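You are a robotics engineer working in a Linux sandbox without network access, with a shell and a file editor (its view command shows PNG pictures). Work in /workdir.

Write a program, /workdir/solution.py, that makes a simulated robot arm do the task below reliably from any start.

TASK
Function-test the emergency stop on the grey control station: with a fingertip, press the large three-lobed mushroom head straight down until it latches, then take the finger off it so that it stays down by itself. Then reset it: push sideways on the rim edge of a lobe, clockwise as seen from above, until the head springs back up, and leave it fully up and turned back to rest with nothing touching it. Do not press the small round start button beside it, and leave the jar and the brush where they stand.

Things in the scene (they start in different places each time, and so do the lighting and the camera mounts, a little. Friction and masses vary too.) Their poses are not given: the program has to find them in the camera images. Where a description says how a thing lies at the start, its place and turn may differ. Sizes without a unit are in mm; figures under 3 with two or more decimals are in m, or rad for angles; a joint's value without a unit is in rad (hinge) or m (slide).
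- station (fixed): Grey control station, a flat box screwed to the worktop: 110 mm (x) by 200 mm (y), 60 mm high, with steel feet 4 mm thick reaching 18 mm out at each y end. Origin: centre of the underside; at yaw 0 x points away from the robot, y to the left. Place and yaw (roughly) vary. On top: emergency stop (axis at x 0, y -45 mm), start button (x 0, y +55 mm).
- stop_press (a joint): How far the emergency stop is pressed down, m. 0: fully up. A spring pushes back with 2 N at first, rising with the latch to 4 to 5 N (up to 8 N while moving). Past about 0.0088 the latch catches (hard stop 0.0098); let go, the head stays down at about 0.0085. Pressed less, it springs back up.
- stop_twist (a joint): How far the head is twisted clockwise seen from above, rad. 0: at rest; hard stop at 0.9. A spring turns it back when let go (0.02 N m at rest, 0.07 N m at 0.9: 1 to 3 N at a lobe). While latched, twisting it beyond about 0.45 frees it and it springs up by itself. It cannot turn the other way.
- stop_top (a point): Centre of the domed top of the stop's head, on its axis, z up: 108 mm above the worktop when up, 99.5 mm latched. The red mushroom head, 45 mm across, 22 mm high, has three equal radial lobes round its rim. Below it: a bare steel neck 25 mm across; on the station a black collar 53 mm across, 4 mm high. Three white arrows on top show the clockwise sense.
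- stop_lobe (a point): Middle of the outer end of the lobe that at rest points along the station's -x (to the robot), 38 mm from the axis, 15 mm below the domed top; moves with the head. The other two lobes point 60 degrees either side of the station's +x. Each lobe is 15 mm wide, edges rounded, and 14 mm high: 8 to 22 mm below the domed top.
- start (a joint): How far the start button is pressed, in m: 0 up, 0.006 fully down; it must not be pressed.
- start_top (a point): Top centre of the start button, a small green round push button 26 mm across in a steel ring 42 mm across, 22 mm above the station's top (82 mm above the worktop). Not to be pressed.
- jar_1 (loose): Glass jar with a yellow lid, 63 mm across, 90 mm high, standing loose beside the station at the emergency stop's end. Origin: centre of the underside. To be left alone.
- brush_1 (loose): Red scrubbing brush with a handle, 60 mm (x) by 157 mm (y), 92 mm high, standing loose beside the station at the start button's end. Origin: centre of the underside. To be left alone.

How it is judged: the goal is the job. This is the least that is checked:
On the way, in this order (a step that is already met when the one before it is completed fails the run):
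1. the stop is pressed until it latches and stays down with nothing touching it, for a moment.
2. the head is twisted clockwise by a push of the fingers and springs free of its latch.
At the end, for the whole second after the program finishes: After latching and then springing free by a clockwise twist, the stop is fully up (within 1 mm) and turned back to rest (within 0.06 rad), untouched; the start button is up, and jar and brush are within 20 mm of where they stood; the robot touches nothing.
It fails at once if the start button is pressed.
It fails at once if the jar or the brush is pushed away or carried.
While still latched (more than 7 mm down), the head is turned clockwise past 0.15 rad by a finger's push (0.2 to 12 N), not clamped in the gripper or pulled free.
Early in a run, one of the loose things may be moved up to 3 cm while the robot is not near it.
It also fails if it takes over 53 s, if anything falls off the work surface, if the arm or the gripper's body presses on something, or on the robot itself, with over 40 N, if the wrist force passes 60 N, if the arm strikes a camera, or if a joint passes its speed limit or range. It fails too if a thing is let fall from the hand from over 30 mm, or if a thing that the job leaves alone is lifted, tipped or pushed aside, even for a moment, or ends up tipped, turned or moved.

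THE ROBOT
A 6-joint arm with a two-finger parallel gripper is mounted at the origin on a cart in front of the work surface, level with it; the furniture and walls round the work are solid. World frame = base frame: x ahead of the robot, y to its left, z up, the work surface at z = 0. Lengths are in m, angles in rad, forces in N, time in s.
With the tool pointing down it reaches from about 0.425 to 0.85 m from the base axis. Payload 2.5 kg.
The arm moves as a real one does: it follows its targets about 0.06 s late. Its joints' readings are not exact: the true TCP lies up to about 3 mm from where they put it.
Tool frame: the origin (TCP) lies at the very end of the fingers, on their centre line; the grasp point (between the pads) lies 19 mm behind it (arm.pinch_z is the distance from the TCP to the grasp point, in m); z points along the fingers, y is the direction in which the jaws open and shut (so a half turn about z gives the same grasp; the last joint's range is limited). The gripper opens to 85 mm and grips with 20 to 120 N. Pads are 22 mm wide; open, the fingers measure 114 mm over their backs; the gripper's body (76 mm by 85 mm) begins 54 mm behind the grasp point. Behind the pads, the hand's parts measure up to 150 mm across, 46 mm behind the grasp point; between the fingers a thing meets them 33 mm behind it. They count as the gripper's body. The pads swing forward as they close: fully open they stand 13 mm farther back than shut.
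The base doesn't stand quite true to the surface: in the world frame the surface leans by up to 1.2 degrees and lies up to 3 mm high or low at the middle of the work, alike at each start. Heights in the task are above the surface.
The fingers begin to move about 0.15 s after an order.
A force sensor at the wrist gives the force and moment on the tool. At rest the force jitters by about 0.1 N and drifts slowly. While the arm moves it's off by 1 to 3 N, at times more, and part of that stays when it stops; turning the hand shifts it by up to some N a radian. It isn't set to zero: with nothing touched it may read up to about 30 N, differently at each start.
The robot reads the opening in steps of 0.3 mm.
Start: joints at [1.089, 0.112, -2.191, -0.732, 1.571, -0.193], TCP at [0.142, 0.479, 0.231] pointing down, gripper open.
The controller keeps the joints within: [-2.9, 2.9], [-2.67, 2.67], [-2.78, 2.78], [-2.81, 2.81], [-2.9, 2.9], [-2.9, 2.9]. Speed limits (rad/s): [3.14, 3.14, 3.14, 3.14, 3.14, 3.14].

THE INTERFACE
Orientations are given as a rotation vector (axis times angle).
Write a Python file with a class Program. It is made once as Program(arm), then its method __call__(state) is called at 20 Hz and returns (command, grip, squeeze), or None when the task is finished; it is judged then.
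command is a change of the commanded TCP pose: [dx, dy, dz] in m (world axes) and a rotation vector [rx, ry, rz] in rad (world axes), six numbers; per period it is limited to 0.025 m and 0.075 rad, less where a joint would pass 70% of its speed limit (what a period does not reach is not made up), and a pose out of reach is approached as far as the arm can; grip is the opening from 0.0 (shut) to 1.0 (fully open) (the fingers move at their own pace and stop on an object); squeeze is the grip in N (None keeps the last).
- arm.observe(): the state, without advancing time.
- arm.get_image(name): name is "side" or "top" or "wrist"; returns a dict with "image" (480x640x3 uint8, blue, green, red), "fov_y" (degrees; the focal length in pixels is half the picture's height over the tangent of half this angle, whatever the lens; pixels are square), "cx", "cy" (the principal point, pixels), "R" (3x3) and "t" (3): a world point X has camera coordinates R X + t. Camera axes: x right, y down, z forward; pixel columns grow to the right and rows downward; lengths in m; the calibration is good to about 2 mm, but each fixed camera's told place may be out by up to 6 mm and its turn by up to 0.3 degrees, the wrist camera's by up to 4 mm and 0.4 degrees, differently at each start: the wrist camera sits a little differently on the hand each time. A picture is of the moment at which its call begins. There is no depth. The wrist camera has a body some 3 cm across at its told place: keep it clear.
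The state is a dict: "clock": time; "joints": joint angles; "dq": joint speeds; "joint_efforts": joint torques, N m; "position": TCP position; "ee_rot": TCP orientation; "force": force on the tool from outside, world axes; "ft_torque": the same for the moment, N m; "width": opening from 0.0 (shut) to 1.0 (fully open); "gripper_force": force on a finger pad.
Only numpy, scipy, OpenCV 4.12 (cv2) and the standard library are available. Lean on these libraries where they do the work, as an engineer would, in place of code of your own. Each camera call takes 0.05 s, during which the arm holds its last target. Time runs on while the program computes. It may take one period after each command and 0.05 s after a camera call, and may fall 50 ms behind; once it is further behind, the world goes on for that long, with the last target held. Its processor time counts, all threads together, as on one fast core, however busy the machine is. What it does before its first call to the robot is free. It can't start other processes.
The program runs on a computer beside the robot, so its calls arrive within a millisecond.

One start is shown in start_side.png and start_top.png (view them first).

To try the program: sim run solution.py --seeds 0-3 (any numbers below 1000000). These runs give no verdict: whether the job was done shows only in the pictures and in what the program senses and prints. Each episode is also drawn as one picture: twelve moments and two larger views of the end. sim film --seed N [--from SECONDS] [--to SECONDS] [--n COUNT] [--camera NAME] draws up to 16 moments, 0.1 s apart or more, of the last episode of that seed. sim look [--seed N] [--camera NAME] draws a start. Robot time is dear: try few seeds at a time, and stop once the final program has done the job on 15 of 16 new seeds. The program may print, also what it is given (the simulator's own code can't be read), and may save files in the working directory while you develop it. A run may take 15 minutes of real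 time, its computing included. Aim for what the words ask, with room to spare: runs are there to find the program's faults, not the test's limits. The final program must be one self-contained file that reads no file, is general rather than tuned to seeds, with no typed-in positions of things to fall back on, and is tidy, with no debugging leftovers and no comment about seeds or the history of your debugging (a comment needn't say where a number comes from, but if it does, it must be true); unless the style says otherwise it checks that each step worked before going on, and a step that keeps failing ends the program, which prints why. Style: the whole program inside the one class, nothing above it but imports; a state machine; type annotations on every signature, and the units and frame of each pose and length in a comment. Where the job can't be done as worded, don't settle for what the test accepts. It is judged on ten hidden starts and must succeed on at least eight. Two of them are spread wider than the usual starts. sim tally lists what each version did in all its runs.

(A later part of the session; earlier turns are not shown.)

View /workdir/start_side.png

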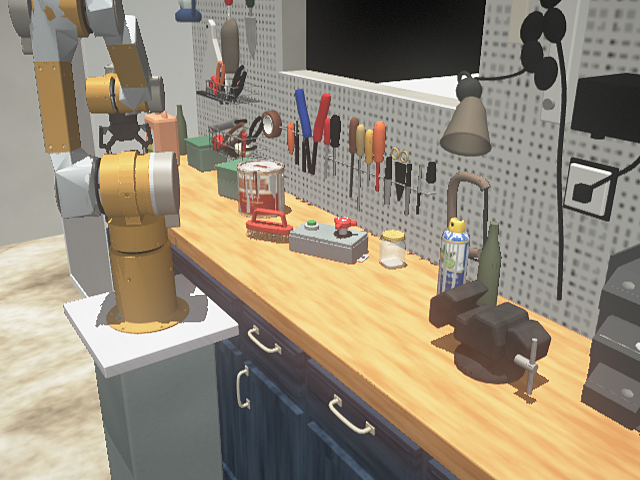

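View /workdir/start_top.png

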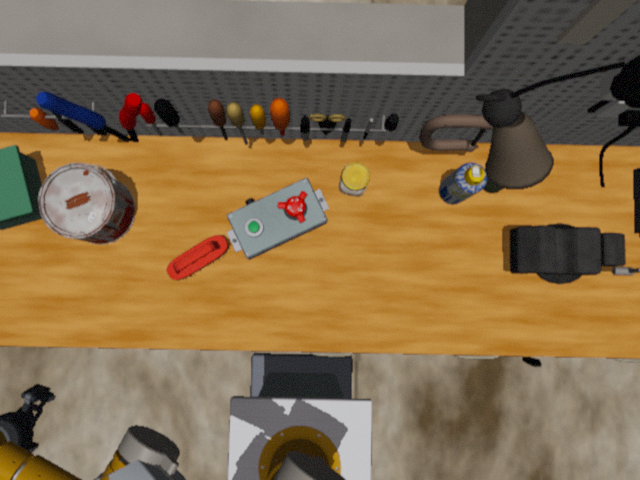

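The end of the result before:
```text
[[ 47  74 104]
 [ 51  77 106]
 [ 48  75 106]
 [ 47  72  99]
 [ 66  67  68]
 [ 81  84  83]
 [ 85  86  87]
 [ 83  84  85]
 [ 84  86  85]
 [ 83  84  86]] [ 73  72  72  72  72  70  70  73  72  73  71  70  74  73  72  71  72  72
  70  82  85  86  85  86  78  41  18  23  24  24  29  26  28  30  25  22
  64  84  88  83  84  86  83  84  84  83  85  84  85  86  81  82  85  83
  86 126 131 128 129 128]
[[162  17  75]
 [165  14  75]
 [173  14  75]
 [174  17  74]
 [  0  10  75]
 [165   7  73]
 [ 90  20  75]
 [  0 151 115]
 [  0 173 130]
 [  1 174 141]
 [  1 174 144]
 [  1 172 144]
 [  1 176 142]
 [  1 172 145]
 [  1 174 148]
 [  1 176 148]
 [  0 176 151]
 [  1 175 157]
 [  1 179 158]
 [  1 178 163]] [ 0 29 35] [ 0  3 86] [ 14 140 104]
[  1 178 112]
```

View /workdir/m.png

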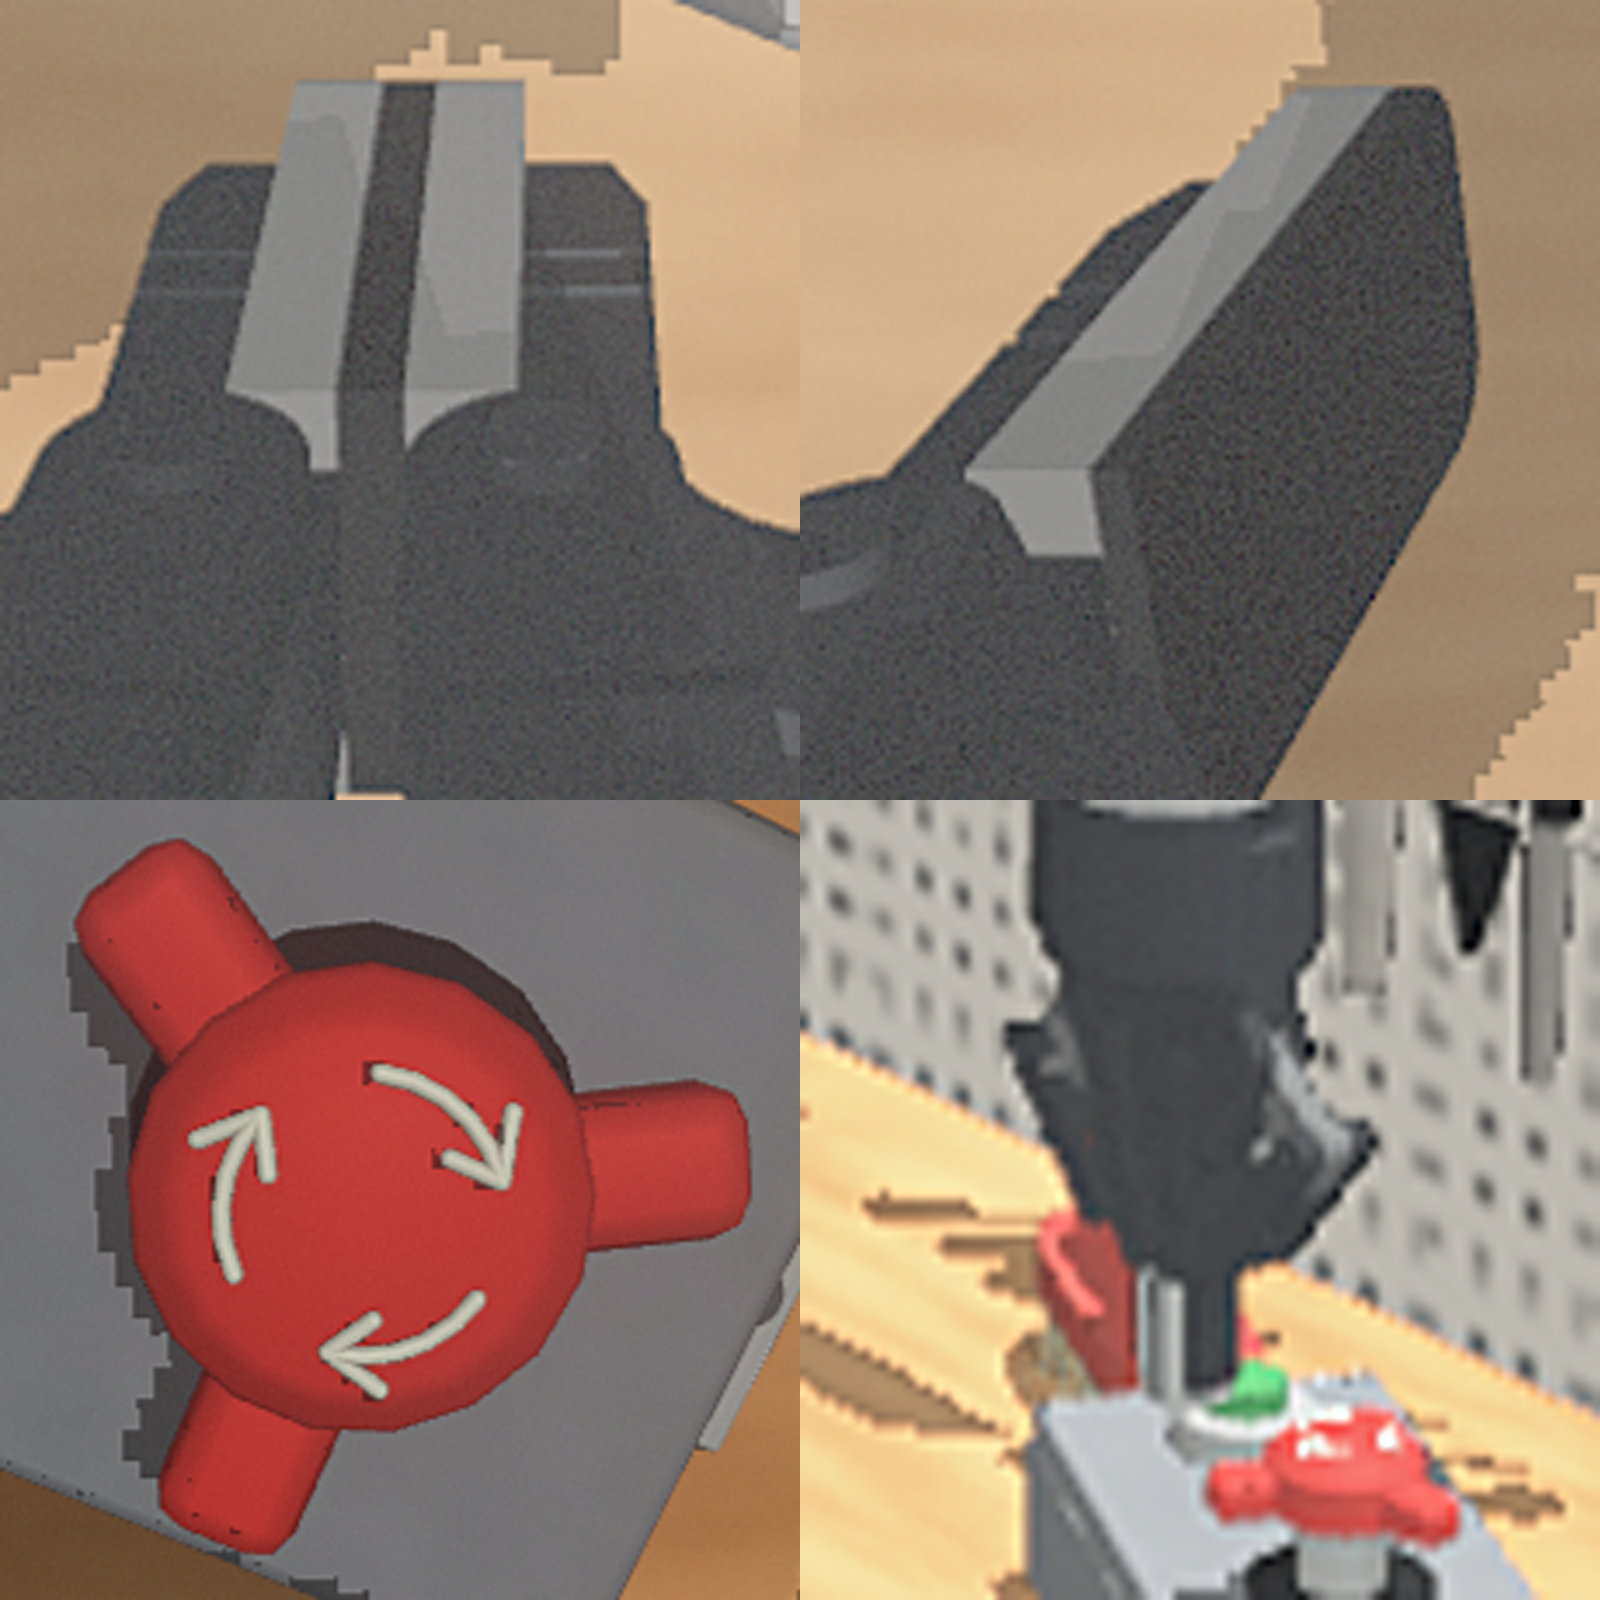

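```bash
cd /workdir; cat > dev/fit.py <<'E'
import pickle,cv2,numpy as np,time
from scipy.optimize import least_squares
from scipy.spatial.transform import Rotation as Ro
np.set_printoptions(precision=2,suppress=True,linewidth=150)
L=pickle.load(open('dev/log1.pk','rb'))
def rays(im):
    h=cv2.cvtColor(im['image'],cv2.COLOR_BGR2HSV)
    m=cv2.inRange(h,(0,100,40),(6,255,255))|cv2.inRange(h,(172,100,40),(180,255,255))
    m=cv2.morphologyEx(m,cv2.MORPH_OPEN,np.ones((3,3)))
    c=max(cv2.findContours(m,cv2.RETR_EXTERNAL,cv2.CHAIN_APPROX_NONE)[0],key=cv2.contourArea)[::3,0]
    f=240/np.tan(np.radians(im['fov_y'])/2)
    d=np.c_[(c-[im['cx'],im['cy']])/f,np.ones(len(c))]@im['R']
    return -im['R'].T@im['t'],d/d[:,2:]
H=np.linspace(-.022,-.008,8)
def res(p,C,d,rr=.004,Rb=.0225,top=-.008):
    z=p[2]+H
    q=C[:2]+d[:,None,:2]*(z-C[2])[None,:,None]-p[:2]
    w=(q[...,0]+1j*q[...,1]); r=abs(w); a=(np.angle(w)-p[3]+np.pi/3)%(2*np.pi/3)-np.pi/3
    e=np.stack([r*np.cos(a)-.038,abs(r*np.sin(a))-.0075,abs(H+.015)-.007+0*r],-1)+rr
    lobe=np.linalg.norm(np.maximum(e,0),axis=-1)+np.minimum(e.max(-1),0)-rr
    return np.minimum(lobe,r-Rb).min(1)*1e3
for i,(c,st,im) in enumerate(L):
    if c!='wrist' or i<2: continue
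    R=Ro.from_rotvec(st['ee_rot']).as_matrix(); C,d=rays(im); t=time.time()
    s=least_squares(res,[.511,-.2127,.108,np.pi-.42],args=(C,d),loss='soft_l1',f_scale=.3,x_scale=[.001,.001,.001,.03])
    print(i,R.T@(C-st['position'])*1e3,s.x[:3]*1e3,round(s.x[3]-np.pi,3),'rms',s.fun.std().round(2),round(time.time()-t,3))
V=[(rays(L[i][2]),Ro.from_rotvec(L[i][1]['ee_rot']).as_matrix()) for i in range(2,8)]
for idx in ((1,3),(1,2),(4,3),(4,2),range(6)):
  for rr in (.003,.004,.005):
    f=lambda p:np.concatenate([res(p,V[i][0][0]+V[i][1][:,:2]@p[4:6],V[i][0][1],rr) for i in idx])
    s=least_squares(f,[.511,-.2127,.108,np.pi-.42,0,0],loss='soft_l1',f_scale=.3,x_scale=[.001,.001,.001,.03,.001,.001]);print(idx,rr,s.x*1e3,s.fun.std().round(3))
st,im=L[7][1:];R=Ro.from_rotvec(st['ee_rot']).as_matrix();f=240/np.tan(np.radians(im['fov_y'])/2)
for y in (-.007,0,.007):
    X=im['R']@(st['position']+R@np.array([.011,y,0])-R[:,:2]@s.x[4:6])+im['t'];print(X[:2]/X[2]*f+[im['cx'],im['cy']])
T,S=L[0][2],L[8][2]
def P(im):
    f=240/np.tan(np.radians(im['fov_y'])/2);return np.array([[f,0,im['cx']],[0,f,im['cy']],[0,0,1]])@np.c_[im['R'],im['t']]
for n,a,b in (('can top',(475,154),(453,211)),('lamp',(520,150),(462,128)),('orange',(271,97),(378,125))):
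    X=cv2.triangulatePoints(P(T),P(S),np.array(a,float),np.array(b,float));print(n,(X[:3]/X[3]).ravel()*1e3)
E
python3 dev/fit.py; for s in $(seq 10 45); do sim look --seed $s --camera top >/dev/null; done; ls pics | wc -l
python3 -c "
import cv2,numpy as np
a=[cv2.imread(f'pics/look_{i}.png')[90:350,130:530] for i in range(8,43)]
cv2.imwrite('m.png',np.vstack([np.hstack(a[i:i+5]) for i in range(0,35,5)]))"
```

View /workdir/m.png

```text
2 [  73.86    6.44 -142.54] [ 512.72 -215.75  101.06] -0.416 rms 0.26 0.022
3 [  73.86    6.44 -142.54] [ 512.72 -216.09  102.68] -0.416 rms 0.22 0.022
4 [  73.86    6.44 -142.54] [ 511.53 -218.29  103.25] -0.417 rms 0.21 0.021
5 [  73.86    6.44 -142.54] [ 511.84 -220.93  102.85] -0.416 rms 0.23 0.028
6 [  73.85    6.44 -142.53] [ 514.34 -215.34  102.5 ] -0.416 rms 0.22 0.019
7 [  73.86    6.44 -142.54] [ 512.91 -216.25  103.45] -0.416 rms 0.22 0.029
9 [  73.86    6.44 -142.54] [ 509.5  -217.63   96.14] -0.399 rms 4.56 0.053
10 [  73.85    6.44 -142.53] [ 511.08 -216.67   91.6 ] -0.411 rms 6.05 0.034
11 [  73.86    6.44 -142.54] [ 511.33 -216.02   91.76] -0.416 rms 3.01 0.025
12 [  73.86    6.43 -142.53] [ 512.66 -215.95   94.16] -0.416 rms 0.22 0.018
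13 [  73.85    6.44 -142.53] [ 512.65 -215.94   94.19] -0.416 rms 0.23 0.022
14 [  73.86    6.44 -142.53] [ 512.66 -215.94   94.19] -0.417 rms 0.22 0.02
15 [  73.85    6.44 -142.53] [ 512.65 -215.93   94.09] -0.416 rms 0.24 0.019
(1, 3) 0.003 [ 515.16 -219.07  101.87 2725.32    2.55    2.98] 0.258
(1, 3) 0.004 [ 515.16 -219.05  102.79 2725.45    2.43    2.96] 0.224
(1, 3) 0.005 [ 515.15 -219.    103.93 2725.71    2.25    2.9 ] 0.277
(1, 2) 0.003 [ 515.18 -218.96  102.19 2724.68    2.52    2.87] 0.255
(1, 2) 0.004 [ 515.17 -218.95  103.01 2725.07    2.41    2.85] 0.216
(1, 2) 0.005 [ 515.18 -218.9   104.03 2725.28    2.26    2.8 ] 0.263
(4, 3) 0.003 [ 515.1  -219.09  101.74 2725.2     2.55    2.93] 0.253
(4, 3) 0.004 [ 515.1  -219.07  102.71 2725.51    2.43    2.9 ] 0.226
(4, 3) 0.005 [ 515.1  -219.02  103.87 2725.33    2.24    2.85] 0.279
(4, 2) 0.003 [ 515.09 -219.    102.06 2724.56    2.45    2.85] 0.251
(4, 2) 0.004 [ 515.09 -218.98  102.92 2725.16    2.35    2.82] 0.219
(4, 2) 0.005 [ 515.1  -218.94  103.96 2724.94    2.19    2.78] 0.265
range(0, 6) 0.003 [ 515.15 -219.06  102.06 2725.13    2.47    2.95] 0.283
range(0, 6) 0.004 [ 515.15 -219.04  102.93 2725.35    2.37    2.93] 0.258
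range(0, 6) 0.005 [ 515.15 -218.99  104.   2725.5     2.2     2.88] 0.297
[263.54 310.48]
[286.9  310.48]
[310.25 310.49]
can top [ 636.09 -342.67  185.42]
lamp [ 607.53 -368.31  387.29]
orange [731.38  47.2  297.66]
45
```

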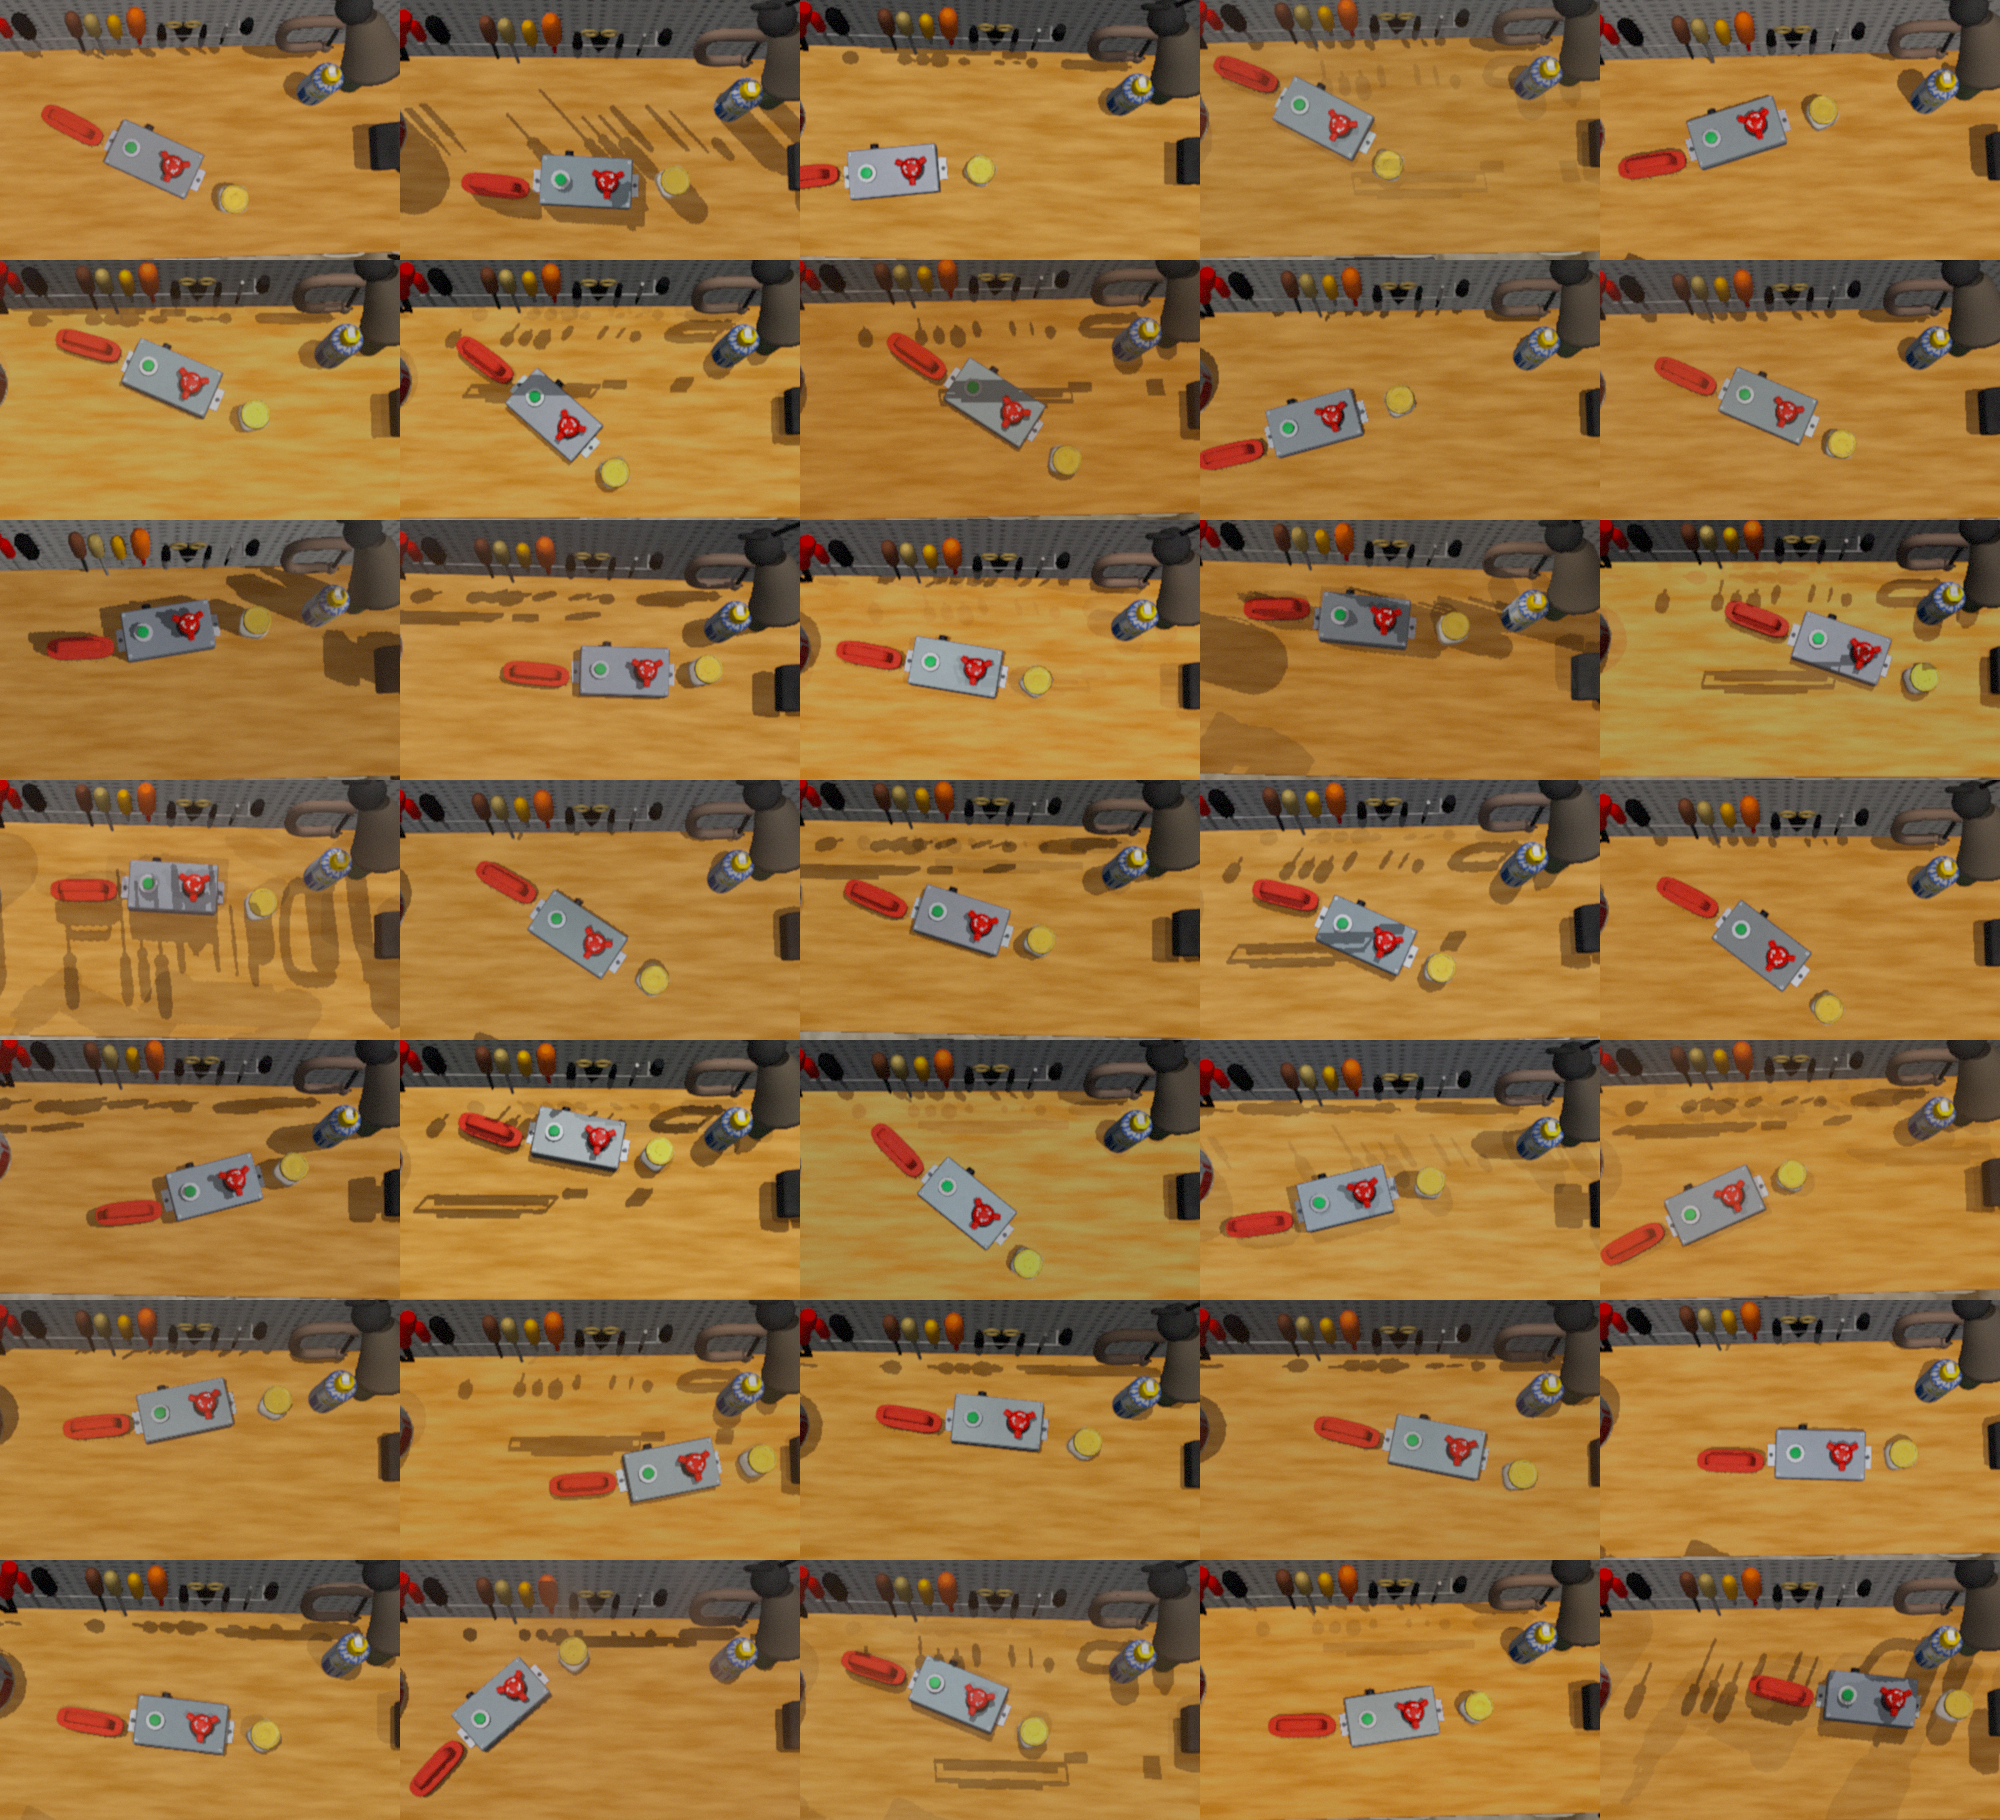

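```bash
cd /workdir; cat > solution.py <<'E'
"""Function-test an emergency stop: press it until it latches, then twist it free."""
from enum import Enum, auto
from functools import partial
from typing import Any, Callable, Generator, NamedTuple

import cv2
import numpy as np
from scipy.optimize import least_squares
from scipy.spatial.transform import Rotation


class Program:
    """State machine: LOCATE, SURVEY, PRESS, CHECK_LATCH, TWIST, CHECK_RESET.

    Each state is a generator that yields one command per period and returns the next
    state. The jaws stay shut and the tool points straight down throughout.

    Lengths are in m, angles in rad, forces in N, times in s; the frame is the world's
    unless a comment names another. Angles about z count anticlockwise from above, except
    "twist", which counts clockwise from rest.
    A "pose" is [x, y, z, yaw]: the TCP (m, world) and the heading of tool x (rad, world).
    A "head" is [x, y, z, angle]: the domed top (m, world) and a lobe's heading (rad, world).
    """

    class State(Enum):
        LOCATE = auto()
        SURVEY = auto()
        PRESS = auto()
        CHECK_LATCH = auto()
        TWIST = auto()
        CHECK_RESET = auto()
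        DONE = auto()

    class Outline(NamedTuple):
        """The head's outline in one wrist picture, as rays from the camera."""
        origin: np.ndarray      # told place of the camera (m, world)
        rays: np.ndarray        # N x 3 directions (world), scaled to z = 1
        tool_axes: np.ndarray   # 3 x 2: the tool's x and y axes (world)

    class Fault(Exception):
        """A step failed and the job cannot go on."""

    Motion = Generator[np.ndarray, None, bool]
    Step = Generator[np.ndarray, None, State]

    # The station.
    STOP_HEIGHT = 0.108         # m, domed top above the worktop when up
    START_HEIGHT = 0.082        # m, start button above the worktop
    START_RADIUS = 0.013        # m
    BUTTON_SPACING = 0.100      # m, between the two axes
    HEAD_RADIUS = 0.0225        # m, without the lobes
    LOBE_REACH = 0.038          # m, from the axis
    LOBE_HALF_WIDTH = 0.0075    # m
    LOBE_HALF_HEIGHT = 0.007    # m
    LOBE_DEPTH = 0.015          # m, a lobe's middle below the domed top
    LOBE_ROUNDING = 0.004       # m, radius of a lobe's edges
    LOBE_PITCH = 2 * np.pi / 3  # rad
    HARD_STOP = 0.0098          # m, down from fully up
    LATCHED = 0.0085            # m, down from fully up

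    # Looking.
    VIEW_YAWS = (-0.6, 0.45)    # rad, tool yaws for the survey; the last serves for checks
    VIEW_SETBACK = 0.04         # m, TCP short of the axis along tool x, to clear the view
    VIEW_HEIGHT = 0.04          # m, TCP above the domed top
    PAD_HALF_WIDTH = 0.011      # m, along tool x
    MAX_MISFIT = 0.0007         # m, median distance from outline to model

    # Pressing.
    PRESS_YAW = 1.4             # rad, keeps the wrist camera away from the back wall
    PRESS_FORCE = 13.0          # N, more than the spring gives: the hard stop
    PRESS_SPEED = 0.008         # m/s
    HOVER = 0.012               # m, TCP above the domed top before going down
    PRESS_REACH = 0.022         # m, deepest the TCP may go below the domed top as seen

    # Twisting. The flat edge of the inner pad meets the lobe's outer corner; it is slanted
    # so that the back of the finger stays clear of the round part of the head.
    PUSH_PLACE = (0.042, 0.0167)    # m, TCP along and to the left of the lobe, from the axis
    PUSH_YAW = np.radians(-110)     # rad, tool x from the lobe's heading
    PUSH_DEPTH = 0.021          # m, TCP below the latched head's top
    PUSH_HEADING = 2.95         # rad, preferred lobe heading, from the head's bearing
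    PUSH_GAP = 0.2              # rad, the finger comes and goes this far short of the lobe
    PUSH_TWISTS = (0.3, 0.58, 0.68, 0.78)   # rad, twists at which to stop and look
    PUSH_RATE = 0.3             # rad/s, mean
    PUSH_FORCE = 10.0           # N, more than this is a jam

    # Moving.
    PERIOD = 0.05               # s
    TRAVEL_SPEED = 0.22         # m/s, mean
    NEAR_SPEED = 0.035          # m/s, mean, beside the head
    TURN_RATE = 0.8             # rad/s, mean
    BUMP_FORCE = 6.0            # N, on a way that should be free
    MIN_RADIUS = 0.425          # m, TCP from the base axis
    SQUEEZE = 40.0              # N
    MAX_TRIES = 3

    def __init__(self, arm: Any) -> None:
        self.arm = arm
        self.sensed: dict[str, Any] = arm.observe()
        self.head = np.zeros(4)             # head when up and at rest, as the cameras see it
        self.camera_shift = np.zeros(2)     # m, tool x and y: wrist camera, true less told
        self.touched_top = 0.0              # m, world z of the top when up, found by touch
        self.failures = {state: 0 for state in self.State}
        self.commands = self._run()

    def __call__(self, state: dict[str, Any]) -> tuple[np.ndarray, float, float] | None:
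        self.sensed = state
        command = next(self.commands, None)
        return None if command is None else (command, 0.0, self.SQUEEZE)

    # ---------------------------------------------------------------- state machine

    def _run(self) -> Generator[np.ndarray, None, None]:
        steps = {
            self.State.LOCATE: self._locate,
            self.State.SURVEY: self._survey,
            self.State.PRESS: self._press,
            self.State.CHECK_LATCH: self._check_latch,
            self.State.TWIST: self._twist,
            self.State.CHECK_RESET: self._check_reset,
        }
        state = self.State.LOCATE
        try:
            while state is not self.State.DONE:
                state = yield from steps[state]()
            print("Done: the stop latched, sprang free when twisted, and is back at rest.")
        except self.Fault as fault:
            print(f"Stopped in {state.name}: {fault}.")
            yield from self._rise()

    def _retry(self, state: State, reason: str) -> State:
        """Count a failure of `state` and return it for another try, or give up."""
        self.failures[state] += 1
        if self.failures[state] >= self.MAX_TRIES:
            raise self.Fault(f"{reason} ({self.MAX_TRIES} tries)")
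        print(f"Repeating {state.name}: {reason}.")
        return state

    def _locate(self) -> Step:
        """Find the head roughly with the top camera."""
        head = self._find_station(self.arm.get_image("top"))
        if head is None:
            yield from self._hold(0.5)
            return self._retry(self.State.LOCATE, "the top camera shows no control station")
        self.head = head
        return self.State.SURVEY

    def _survey(self) -> Step:
        """Measure the head from two hand yaws, which also gives the wrist camera's shift."""
        above = self._view_pose(self.VIEW_YAWS[0])
        above[2] = max(above[2], self._pose()[2])
        yield from self._move(above)
        outlines = []
        for yaw in self.VIEW_YAWS:
            yield from self._move(self._view_pose(yaw))
            outlines.append(self._outline())
        fit = self._fit(outlines, calibrate=True)
        if fit is None:
            return self._retry(self.State.SURVEY, "the wrist pictures do not match the head")
        self.head, self.camera_shift = fit[:4], fit[4:]
        return self.State.PRESS

    def _press(self) -> Step:
        """Press the head straight down to its hard stop, then take the finger off."""
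        hover = np.r_[self.head[:2], self.head[2] + self.HOVER, self.PRESS_YAW]
        yield from self._move(hover + [0, 0, self.HOVER, 0])
        yield from self._move(hover, self.NEAR_SPEED)
        stroke = self.HOVER + self.PRESS_REACH
        path = np.linspace(hover, hover - [0, 0, stroke, 0],
                           round(stroke / self.PRESS_SPEED / self.PERIOD))
        met_nothing = yield from self._follow(path, self.PRESS_FORCE)
        self.touched_top = self._pose()[2] + self.HARD_STOP
        yield from self._rise()
        if met_nothing or abs(self.touched_top - self.head[2]) > self.HARD_STOP:
            return self._retry(self.State.PRESS, "the hard stop was not felt where expected")
        return self.State.CHECK_LATCH

    def _check_latch(self) -> Step:
        """See that the head stays down with the finger away."""
        yield from self._move(self._view_pose(self.VIEW_YAWS[-1]))
        yield from self._hold(0.5)
        down, _ = yield from self._measure()
        if down < 0.75 * self.LATCHED:
            return self._retry(self.State.PRESS, "the head did not stay down")
        return self.State.TWIST

    def _twist(self) -> Step:
        """Push a lobe clockwise until the head springs up, then ease it back to rest."""
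        lobe = self._choose_lobe()
        start = self._push_pose(lobe, -self.PUSH_GAP)
        yield from self._move(np.r_[start[:2], self.touched_top + self.HOVER, start[3]])
        if not (yield from self._move(start, self.NEAR_SPEED, self.BUMP_FORCE)):
            yield from self._rise()
            return self._retry(self.State.TWIST, "the finger met something beside the lobe")

        finger = -self.PUSH_GAP     # rad, the twist that the finger's place stands for
        lag = 0.0                   # rad, how far the head is seen to trail the finger
        for goal in self.PUSH_TWISTS:
            free = yield from self._sweep(lobe, finger, goal + lag, self.PUSH_FORCE)
            finger = self._wrap(lobe + self.PUSH_YAW - self._pose()[3])
            if not free:
                break
            down, twist = yield from self._measure()
            if down < self.LATCHED / 2:
                break
            lag = float(np.clip(finger - twist, -self.PUSH_GAP, self.PUSH_GAP))
        yield from self._sweep(lobe, finger, -self.PUSH_GAP)
        yield from self._rise()
        return self.State.CHECK_RESET

    def _check_reset(self) -> Step:
        """See that the head is fully up and turned back, with the finger away."""
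        yield from self._move(self._view_pose(self.VIEW_YAWS[-1]))
        down, twist = yield from self._measure()
        if down > 0.001 or abs(twist) > 0.04:   # m, rad
            return self._retry(self.State.TWIST, f"the head is still {down * 1000:.1f} mm "
                                                 f"down and twisted by {twist:.2f} rad")
        return self.State.DONE

    # ---------------------------------------------------------------- planning

    def _view_pose(self, yaw: float) -> np.ndarray:
        """Pose from which the wrist camera sees the whole head."""
        back = self.VIEW_SETBACK * np.array([np.cos(yaw), np.sin(yaw)])
        return np.r_[self.head[:2] - back, self.head[2] + self.VIEW_HEIGHT, yaw]

    def _push_pose(self, lobe: float, twist: float) -> np.ndarray:
        """Pose that holds the lobe whose rest heading is `lobe` at `twist` (both rad)."""
        heading = lobe - twist
        offset = Rotation.from_euler("z", heading).apply([*self.PUSH_PLACE, 0.0])
        z = self.touched_top - self.LATCHED - self.PUSH_DEPTH
        return np.r_[self.head[:2] + offset[:2], z, heading + self.PUSH_YAW]

    def _choose_lobe(self) -> float:
        """Rest heading (rad) of a lobe on the robot's side, away from the back wall."""
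        preferred = np.arctan2(self.head[1], self.head[0]) + self.PUSH_HEADING
        return preferred + self._wrap(self.head[3] - preferred, self.LOBE_PITCH)

    @staticmethod
    def _wrap(angle: Any, period: float = 2 * np.pi) -> Any:
        """Angle or angles (rad) brought to within half a period of zero."""
        return (angle + period / 2) % period - period / 2

    # ---------------------------------------------------------------- motion

    def _pose(self) -> np.ndarray:
        """Present pose, from the joints' readings."""
        tool_x = Rotation.from_rotvec(self.sensed["ee_rot"]).apply([1.0, 0.0, 0.0])
        return np.r_[self.sensed["position"], np.arctan2(tool_x[1], tool_x[0])]

    def _hold(self, seconds: float) -> Generator[np.ndarray, None, None]:
        for _ in range(round(seconds / self.PERIOD)):
            yield np.zeros(6)

    def _follow(self, path: np.ndarray, max_force: float = np.inf) -> Motion:
        """Pass through one pose per period and settle.

        Stops short and returns False if the wrist force changes by `max_force` (N).
        """
        position = self.sensed["position"]
        rotation = Rotation.from_rotvec(self.sensed["ee_rot"])
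        tare = self.sensed["force"]
        free = True
        for pose in path:
            pointing_down = Rotation.from_euler("xz", [np.pi, pose[3]])
            yield np.r_[pose[:3] - position, (pointing_down * rotation.inv()).as_rotvec()]
            position, rotation = pose[:3], pointing_down
            if np.linalg.norm(self.sensed["force"] - tare) > max_force:
                free = False
                break
        yield from self._hold(0.25)
        return free

    def _ease(self, start: Any, end: Any, seconds: float) -> np.ndarray:
        """One value per period from `start` to `end`, starting and stopping smoothly."""
        count = int(np.ceil(max(seconds, 0.4) / self.PERIOD))
        share = (1 - np.cos(np.linspace(0, np.pi, count + 1)[1:])) / 2
        return start + np.multiply.outer(share, end - start)

    def _move(self, goal: np.ndarray, speed: float = TRAVEL_SPEED,
              max_force: float = np.inf) -> Motion:
        """Go to a pose at a mean `speed` (m/s), curving round the base rather than past it."""
        start = self._pose()
        seconds = max(np.linalg.norm(goal[:3] - start[:3]) / speed,
                      abs(goal[3] - start[3]) / self.TURN_RATE)
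        polar = [np.r_[np.hypot(*p[:2]), np.arctan2(p[1], p[0]), p[2:]] for p in (start, goal)]
        radius, bearing, z, yaw = self._ease(*polar, seconds).T
        path = np.c_[radius * np.cos(bearing), radius * np.sin(bearing), z, yaw]
        return (yield from self._follow(path, max_force))

    def _sweep(self, lobe: float, start: float, end: float, max_force: float = np.inf) -> Motion:
        """Carry the finger round the head's axis from one twist (rad) to another."""
        twists = self._ease(start, end, abs(end - start) / self.PUSH_RATE)
        path = np.array([self._push_pose(lobe, twist) for twist in twists])
        return (yield from self._follow(path, max_force))

    def _rise(self) -> Motion:
        """Lift the finger straight up until it is clear above the head."""
        goal = self._pose()
        goal[2] = max(goal[2], self.head[2] + 2 * self.HOVER)
        return (yield from self._move(goal, 2 * self.NEAR_SPEED))

    # ---------------------------------------------------------------- vision

    @staticmethod
    def _focal(shot: dict[str, Any]) -> float:
        """Focal length (pixels)."""
        return shot["image"].shape[0] / 2 / np.tan(np.radians(shot["fov_y"]) / 2)

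    def _rays(self, shot: dict[str, Any], pixels: np.ndarray) -> tuple[np.ndarray, np.ndarray]:
        """Camera place (m, world) and the directions, scaled to z = 1, through N x 2 pixels."""
        plane = (pixels - [shot["cx"], shot["cy"]]) / self._focal(shot)
        rays = np.c_[plane, np.ones(len(plane))] @ shot["R"]
        return -shot["R"].T @ shot["t"], rays / rays[:, 2:]

    def _on_level(self, shot: dict[str, Any], pixels: np.ndarray, z: float) -> np.ndarray:
        """Where N x 2 pixels lie (x, y in m, world) at height `z` (m)."""
        origin, rays = self._rays(shot, pixels)
        return (origin + rays * (z - origin[2]))[:, :2]

    @staticmethod
    def _red(image: np.ndarray) -> np.ndarray:
        hsv = cv2.cvtColor(image, cv2.COLOR_BGR2HSV)
        return (cv2.inRange(hsv, (0, 90, 45), (7, 255, 255))
                | cv2.inRange(hsv, (170, 90, 45), (180, 255, 255)))

    @staticmethod
    def _green(image: np.ndarray) -> np.ndarray:
        return cv2.inRange(cv2.cvtColor(image, cv2.COLOR_BGR2HSV), (45, 70, 35), (90, 255, 255))

    @staticmethod
    def _contours(mask: np.ndarray) -> list[np.ndarray]:
        """Outer borders of a mask's blobs, each N x 2 pixels, specks left out."""
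        contours, _ = cv2.findContours(mask, cv2.RETR_EXTERNAL, cv2.CHAIN_APPROX_NONE)
        return [contour[:, 0] for contour in contours if cv2.contourArea(contour) > 20]

    def _circles(self, shot: dict[str, Any], mask: np.ndarray,
                 z: float) -> list[tuple[np.ndarray, float]]:
        """Centre (x, y in m, world) and radius (m) round each blob, taken to be at height `z`."""
        circles = [cv2.minEnclosingCircle(self._on_level(shot, contour, z).astype(np.float32))
                   for contour in self._contours(mask)]
        return [(np.array(centre), radius) for centre, radius in circles]

    def _find_station(self, shot: dict[str, Any]) -> np.ndarray | None:
        """The head, from the red and green blobs whose sizes and spacing suit the buttons."""
        red = cv2.morphologyEx(self._red(shot["image"]), cv2.MORPH_CLOSE, np.ones((3, 3)))
        stops = self._circles(shot, red, self.STOP_HEIGHT - self.LOBE_DEPTH)
        starts = self._circles(shot, self._green(shot["image"]), self.START_HEIGHT)
        head, least_error = None, 0.03      # m, summed over spacing and both radii
        for stop, stop_radius in stops:
            for start, start_radius in starts:
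                dx, dy = start - stop       # the station's +y; a lobe points along its -x
                error = (abs(np.hypot(dx, dy) - self.BUTTON_SPACING)
                         + abs(stop_radius - self.LOBE_REACH)
                         + abs(start_radius - self.START_RADIUS))
                if error < least_error:
                    least_error = error
                    head = np.r_[stop, self.STOP_HEIGHT, np.arctan2(dy, dx) + np.pi / 2]
        return head

    def _outline(self) -> Outline:
        """Take a wrist picture and trace the head where neither hand nor frame cuts it."""
        shot = self.arm.get_image("wrist")
        tool = Rotation.from_rotvec(self.sensed["ee_rot"]).as_matrix()
        red = cv2.morphologyEx(self._red(shot["image"]), cv2.MORPH_OPEN, np.ones((3, 3)))
        pixels = np.vstack([np.empty((0, 2)), *self._contours(red)])

        # The hand fills the picture below the fingertip's near edge.
        tip = shot["R"] @ (self.sensed["position"] + self.PAD_HALF_WIDTH * tool[:, 0]) + shot["t"]
        last_row = shot["cy"] + self._focal(shot) * (tip[1] - 0.005) / tip[2]   # 5 mm spare
        in_view = np.all((pixels > 1) & (pixels < [red.shape[1] - 2, last_row]), axis=1)
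        places = self._on_level(shot, pixels, self.head[2] - self.LOBE_DEPTH)
        near = np.linalg.norm(places - self.head[:2], axis=1) < 2 * self.LOBE_REACH
        return self.Outline(*self._rays(shot, pixels[in_view & near][::3]), tool[:, :2])

    def _misfit(self, outlines: list[Outline], guess: np.ndarray) -> np.ndarray:
        """Signed distance (m) by which each outline ray misses a model of the head.

        `guess` is a head, followed by a camera shift if that is being fitted too.
        """
        shift = guess[4:] if len(guess) > 4 else self.camera_shift
        levels = np.linspace(-1, 1, 8) * self.LOBE_HALF_HEIGHT  # m, above the lobes' middle
        misses = []
        for outline in outlines:
            origin = outline.origin + outline.tool_axes @ shift
            drop = guess[2] - self.LOBE_DEPTH + levels - origin[2]
            x, y = (origin[i] - guess[i] + np.outer(outline.rays[:, i], drop) for i in (0, 1))
            radius = np.hypot(x, y)
            angle = self._wrap(np.arctan2(y, x) - guess[3], self.LOBE_PITCH)
            beyond = self.LOBE_ROUNDING + np.array(np.broadcast_arrays(
                radius * np.cos(angle) - self.LOBE_REACH,
                radius * np.abs(np.sin(angle)) - self.LOBE_HALF_WIDTH,
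                np.abs(levels) - self.LOBE_HALF_HEIGHT))
            to_lobe = (np.linalg.norm(np.maximum(beyond, 0), axis=0)
                       + np.minimum(beyond.max(axis=0), 0) - self.LOBE_ROUNDING)
            misses.append(np.minimum(to_lobe, radius - self.HEAD_RADIUS).min(axis=1))
        return np.concatenate(misses)

    def _fit(self, outlines: list[Outline], calibrate: bool = False) -> np.ndarray | None:
        """The head (and camera shift, if `calibrate`) that the outlines show, or None."""
        if min(len(outline.rays) for outline in outlines) < 60:
            return None
        misfit = partial(self._misfit, outlines)
        known = np.r_[self.head, self.camera_shift] if calibrate else self.head
        guesses = np.tile(known, (12, 1))
        guesses[:, 3] -= np.linspace(0, self.LOBE_PITCH, 12, endpoint=False)
        guess = guesses[np.argmin([np.abs(misfit(each)).mean() for each in guesses])]
        scale = np.full(len(guess), 0.001)  # m
        scale[3] = 0.03                     # rad
        for loss, width in (("soft_l1", 0.001), ("cauchy", 0.0003)):    # m
            fit = least_squares(misfit, guess, x_scale=scale, loss=loss, f_scale=width,
                                gtol=None, ftol=1e-5, max_nfev=40)
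            guess = fit.x
        return fit.x if np.median(np.abs(fit.fun)) < self.MAX_MISFIT else None

    def _measure(self) -> Generator[np.ndarray, None, tuple[float, float]]:
        """How far the head is down (m) and twisted (rad), from the wrist camera."""
        for _ in range(self.MAX_TRIES):
            seen = self._fit([self._outline()])
            yield from self._hold(self.PERIOD)
            if seen is not None:
                return self.head[2] - seen[2], self._wrap(self.head[3] - seen[3], self.LOBE_PITCH)
        raise self.Fault("the wrist camera cannot make out the head")
E
cat > dev/toptest.py <<'E'
import sys,pickle,cv2,numpy as np
sys.path.insert(0,'.')
from solution import Program
class A:
    def observe(s): return {}
p=Program(A()); im=pickle.load(open('dev/top.pk','rb'))
for i in list(range(1,7))+list(range(8,44)):
    im['image']=cv2.imread(f'pics/look_{i}.png'); h=p._find_station(im)
    hsv=cv2.cvtColor(im['image'],cv2.COLOR_BGR2HSV)[:,240:380]; w=np.where((cv2.inRange(hsv,(10,100,60),(30,255,255))>0).mean(1)>.8)[0]
    e=w[w>100][0]
    st=min(p._circles(im,cv2.morphologyEx(p._red(im['image']),cv2.MORPH_CLOSE,np.ones((3,3))),.093),key=lambda c:np.linalg.norm(c[0]-h[:2]))
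    g=min(p._circles(im,p._green(im['image']),.082),key=lambda c:np.linalg.norm(c[0]-h[:2]))
    print(i if i<7 else i+2,h.round(3),'x~',round(h[0]+(e-131)*.0021,3),'yaw',round(np.degrees(h[3]-np.pi)),round(st[1]*1e3,1),round(g[1]*1e3,1),round(np.linalg.norm(g[0]-st[0])*1e3,1))
E
python3 dev/toptest.py
cat > dev/mk.py <<'E'
s=open('/workdir/solution.py').read()
s+='''

import pickle,time
_P=Program
class Program(_P):
    def _outline(self):
        o=super()._outline(); return o
    def __init__(self,arm):
        g=arm.get_image; self.shots=[]; outer=self
        class W:
            def observe(s): return arm.observe()
            def get_image(s,n):
                im=g(n); outer.shots.append((n,outer.sensed,im)); return im
        super().__init__(W()); self.minr=9; self.q=[]
    def __call__(self,st):
        self.q.append(st['joints']); self.minr=min(self.minr,np.hypot(*st['position'][:2]))
        r=super().__call__(st)
        if r is None:
            print('minr',round(self.minr,3),'q3min',np.min(self.q,0)[2].round(2),'q6',np.min(self.q,0)[5].round(2),np.max(self.q,0)[5].round(2),'touch-vis mm',round((self.touched_top-self.head[2])*1e3,1))
            pickle.dump(self.shots,open('/workdir/dev/shots_%d_%d.pk'%(self.head[0]*1e3,self.head[1]*1e3),'wb'))
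        return r
    def _fit(self,o,calibrate=False):
        t=time.process_time(); f=super()._fit(o,calibrate); t=time.process_time()-t
        if f is None: print('  nofit'); return f
        m=np.abs(self._misfit(o,f))
        print('  t=%.1f'%self.sensed['clock'],'fit',(f*1e3).round(1) if calibrate else '', 'd',((f[:3]-self.head[:3])*1e3).round(1),'tw %.3f'%self._wrap(self.head[3]-f[3],self.LOBE_PITCH),'n',len(m),'med %.2f p90 %.2f cpu %.2f'%(np.median(m)*1e3,np.percentile(m,90)*1e3,t))
        return f
    def _follow(self,path,max_force=np.inf):
        f0=self.sensed['force']; pk=0; g=super()._follow(path,max_force)
        try:
            while True:
                c=next(g); yield c; pk=max(pk,np.linalg.norm(self.sensed['force']-f0))
        except StopIteration as e:
            if max_force<99: print('  guarded',max_force,e.value,'peak %.1f'%pk,(self.sensed['force']-f0).round(1),'err',((self._pose()-path[-1])*1e3).round(1))
            return e.value
'''
open('/workdir/dev/dbg.py','w').write(s)
E
python3 dev/mk.py; sim run dev/dbg.py --seeds 1
```

```text
1 [ 0.511 -0.214  0.108  2.729] x~ 0.507 yaw -24 38.0 12.3 100.1
2 [ 0.511 -0.092  0.108  3.783] x~ 0.521 yaw 37 36.5 11.8 98.4
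3 [ 0.531 -0.039  0.108  3.663] x~ 0.542 yaw 30 37.2 11.8 99.1
4 [0.517 0.039 0.108 4.153] x~ 0.552 yaw 58 37.2 12.1 99.5
5 [ 0.551 -0.075  0.108  2.755] x~ 0.575 yaw -22 37.0 11.8 96.8
6 [ 0.522 -0.104  0.108  3.185] x~ 0.53 yaw 2 37.0 11.6 97.6
10 [0.447 0.004 0.108 2.701] x~ 0.461 yaw -25 36.6 11.2 96.3
11 [ 0.413 -0.069  0.108  3.082] x~ 0.448 yaw -3 37.3 12.2 99.2
12 [0.445 0.133 0.108 3.23 ] x~ 0.466 yaw 5 36.0 11.7 97.4
13 [0.534 0.073 0.108 2.64 ] x~ 0.534 yaw -29 37.2 12.2 97.8
14 [0.539 0.039 0.108 3.445] x~ 0.57 yaw 17 38.2 12.6 99.0
15 [ 0.537 -0.037  0.108  2.728] x~ 0.55 yaw -24 37.7 11.7 98.8
16 [0.446 0.012 0.108 2.401] x~ 0.456 yaw -42 36.9 12.2 96.9
17 [ 0.474 -0.081  0.108  2.549] x~ 0.474 yaw -34 38.1 12.3 99.8
18 [0.471 0.09  0.108 3.404] x~ 0.492 yaw 15 37.0 12.1 97.2
19 [ 0.476 -0.026  0.108  2.729] x~ 0.499 yaw -24 36.5 11.1 96.6
20 [ 0.578 -0.033  0.108  3.295] x~ 0.593 yaw 9 37.6 12.4 99.3
21 [ 0.478 -0.154  0.108  3.106] x~ 0.513 yaw -2 36.5 11.3 98.3
22 [ 0.483 -0.003  0.108  2.967] x~ 0.519 yaw -10 37.0 11.6 96.9
23 [ 0.591 -0.025  0.108  3.04 ] x~ 0.604 yaw -6 37.4 12.2 96.6
24 [ 0.513 -0.189  0.108  2.802] x~ 0.513 yaw -19 37.7 12.2 99.5
25 [ 0.576 -0.045  0.108  3.089] x~ 0.589 yaw -3 37.4 11.9 98.4
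26 [ 0.451 -0.043  0.108  2.547] x~ 0.474 yaw -34 37.3 11.4 97.2
27 [ 0.491 -0.015  0.108  2.823] x~ 0.498 yaw -18 37.1 11.8 97.6
28 [ 0.454 -0.023  0.108  2.713] x~ 0.469 yaw -25 37.4 11.6 99.4
29 [ 0.423 -0.006  0.108  2.481] x~ 0.457 yaw -38 37.5 11.7 97.9
30 [ 0.501 -0.13   0.108  3.383] x~ 0.509 yaw 14 36.9 11.8 98.5
31 [ 0.589 -0.055  0.108  2.949] x~ 0.604 yaw -11 36.6 11.6 97.9
32 [ 0.427 -0.018  0.108  2.446] x~ 0.448 yaw -40 37.1 12.0 97.9
33 [0.478 0.022 0.108 3.373] x~ 0.516 yaw 13 37.0 12.6 97.5
34 [0.47  0.089 0.108 3.551] x~ 0.472 yaw 23 37.8 12.1 99.0
35 [ 0.58  -0.068  0.108  3.343] x~ 0.599 yaw 12 37.4 11.7 98.8
36 [ 0.445 -0.254  0.108  3.325] x~ 0.477 yaw 11 37.5 11.5 99.2
37 [ 0.539 -0.096  0.108  3.025] x~ 0.566 yaw -7 37.0 11.9 98.3
38 [ 0.48  -0.181  0.108  2.94 ] x~ 0.507 yaw -12 37.5 11.8 100.3
39 [ 0.47  -0.144  0.108  3.105] x~ 0.474 yaw -2 36.9 11.8 99.2
40 [ 0.447 -0.058  0.108  3.02 ] x~ 0.47 yaw -7 37.8 11.4 99.7
41 [0.53  0.126 0.108 3.849] x~ 0.566 yaw 41 37.5 11.7 98.9
42 [ 0.503 -0.007  0.108  2.746] x~ 0.538 yaw -23 37.2 11.9 97.5
43 [ 0.475 -0.083  0.108  3.28 ] x~ 0.484 yaw 8 37.3 11.9 99.1
44 [ 0.498 -0.257  0.108  3.031] x~ 0.513 yaw -6 38.2 12.3 99.7
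45 [ 0.465 -0.174  0.108  2.613] x~ 0.495 yaw -30 37.4 12.3 99.0
seed 1: ran (25.75 s)
  peaks (forces smoothed over 0.04 s; joint_speed as a share of its limit): {'wrist_N': 17.25, 'joint_speed': 0.41}
  printed:
      t=6.0 fit [ 5.1510e+02 -2.1890e+02  1.0300e+02  2.7253e+03  2.3000e+00  2.8000e+00] d [ 3.6 -4.9 -5. ] tw 0.004 n 358 med 0.14 p90 0.36 cpu 0.04
      guarded 13.0 False peak 16.5 [-6.9  3.8 14.4] err [ 0.8 -0.3 14.7  0. ]
      t=13.8 fit  d [-0.2  0.2 -8.5] tw -0.001 n 174 med 0.14 p90 0.36 cpu 0.02
      guarded 6.0 True peak 1.3 [-0.2 -0.   0.2] err [ 0.3  0.5 -0.5  1.2]
      guarded 10.0 True peak 3.8 [-3.2 -1.8 -0.3] err [-0.2 -0.1 -0.1 -0.2]
      t=18.2 fit  d [-0.  -0.8 -6.9] tw 0.317 n 149 med 0.15 p90 0.50 cpu 0.02
      guarded 10.0 True peak 3.8 [-3.1  2.1 -0.3] err [0.1 0.5 0.2 0.4]
      t=19.5 fit  d [-0.1 -1.1  1.4] tw 0.584 n 147 med 0.14 p90 0.51 cpu 0.02
      t=24.4 fit  d [-0.1  0.   0.2] tw -0.001 n 183 med 0.16 p90 0.36 cpu 0.01
    Done: the stop latched, sprang free when twisted, and is back at rest.
    minr 0.499 q3min -2.28 q6 -1.97 0.04 touch-vis mm 2.5
seed 1 drawn, picture: /workdir/pics/film_3_1.png
1 run
```

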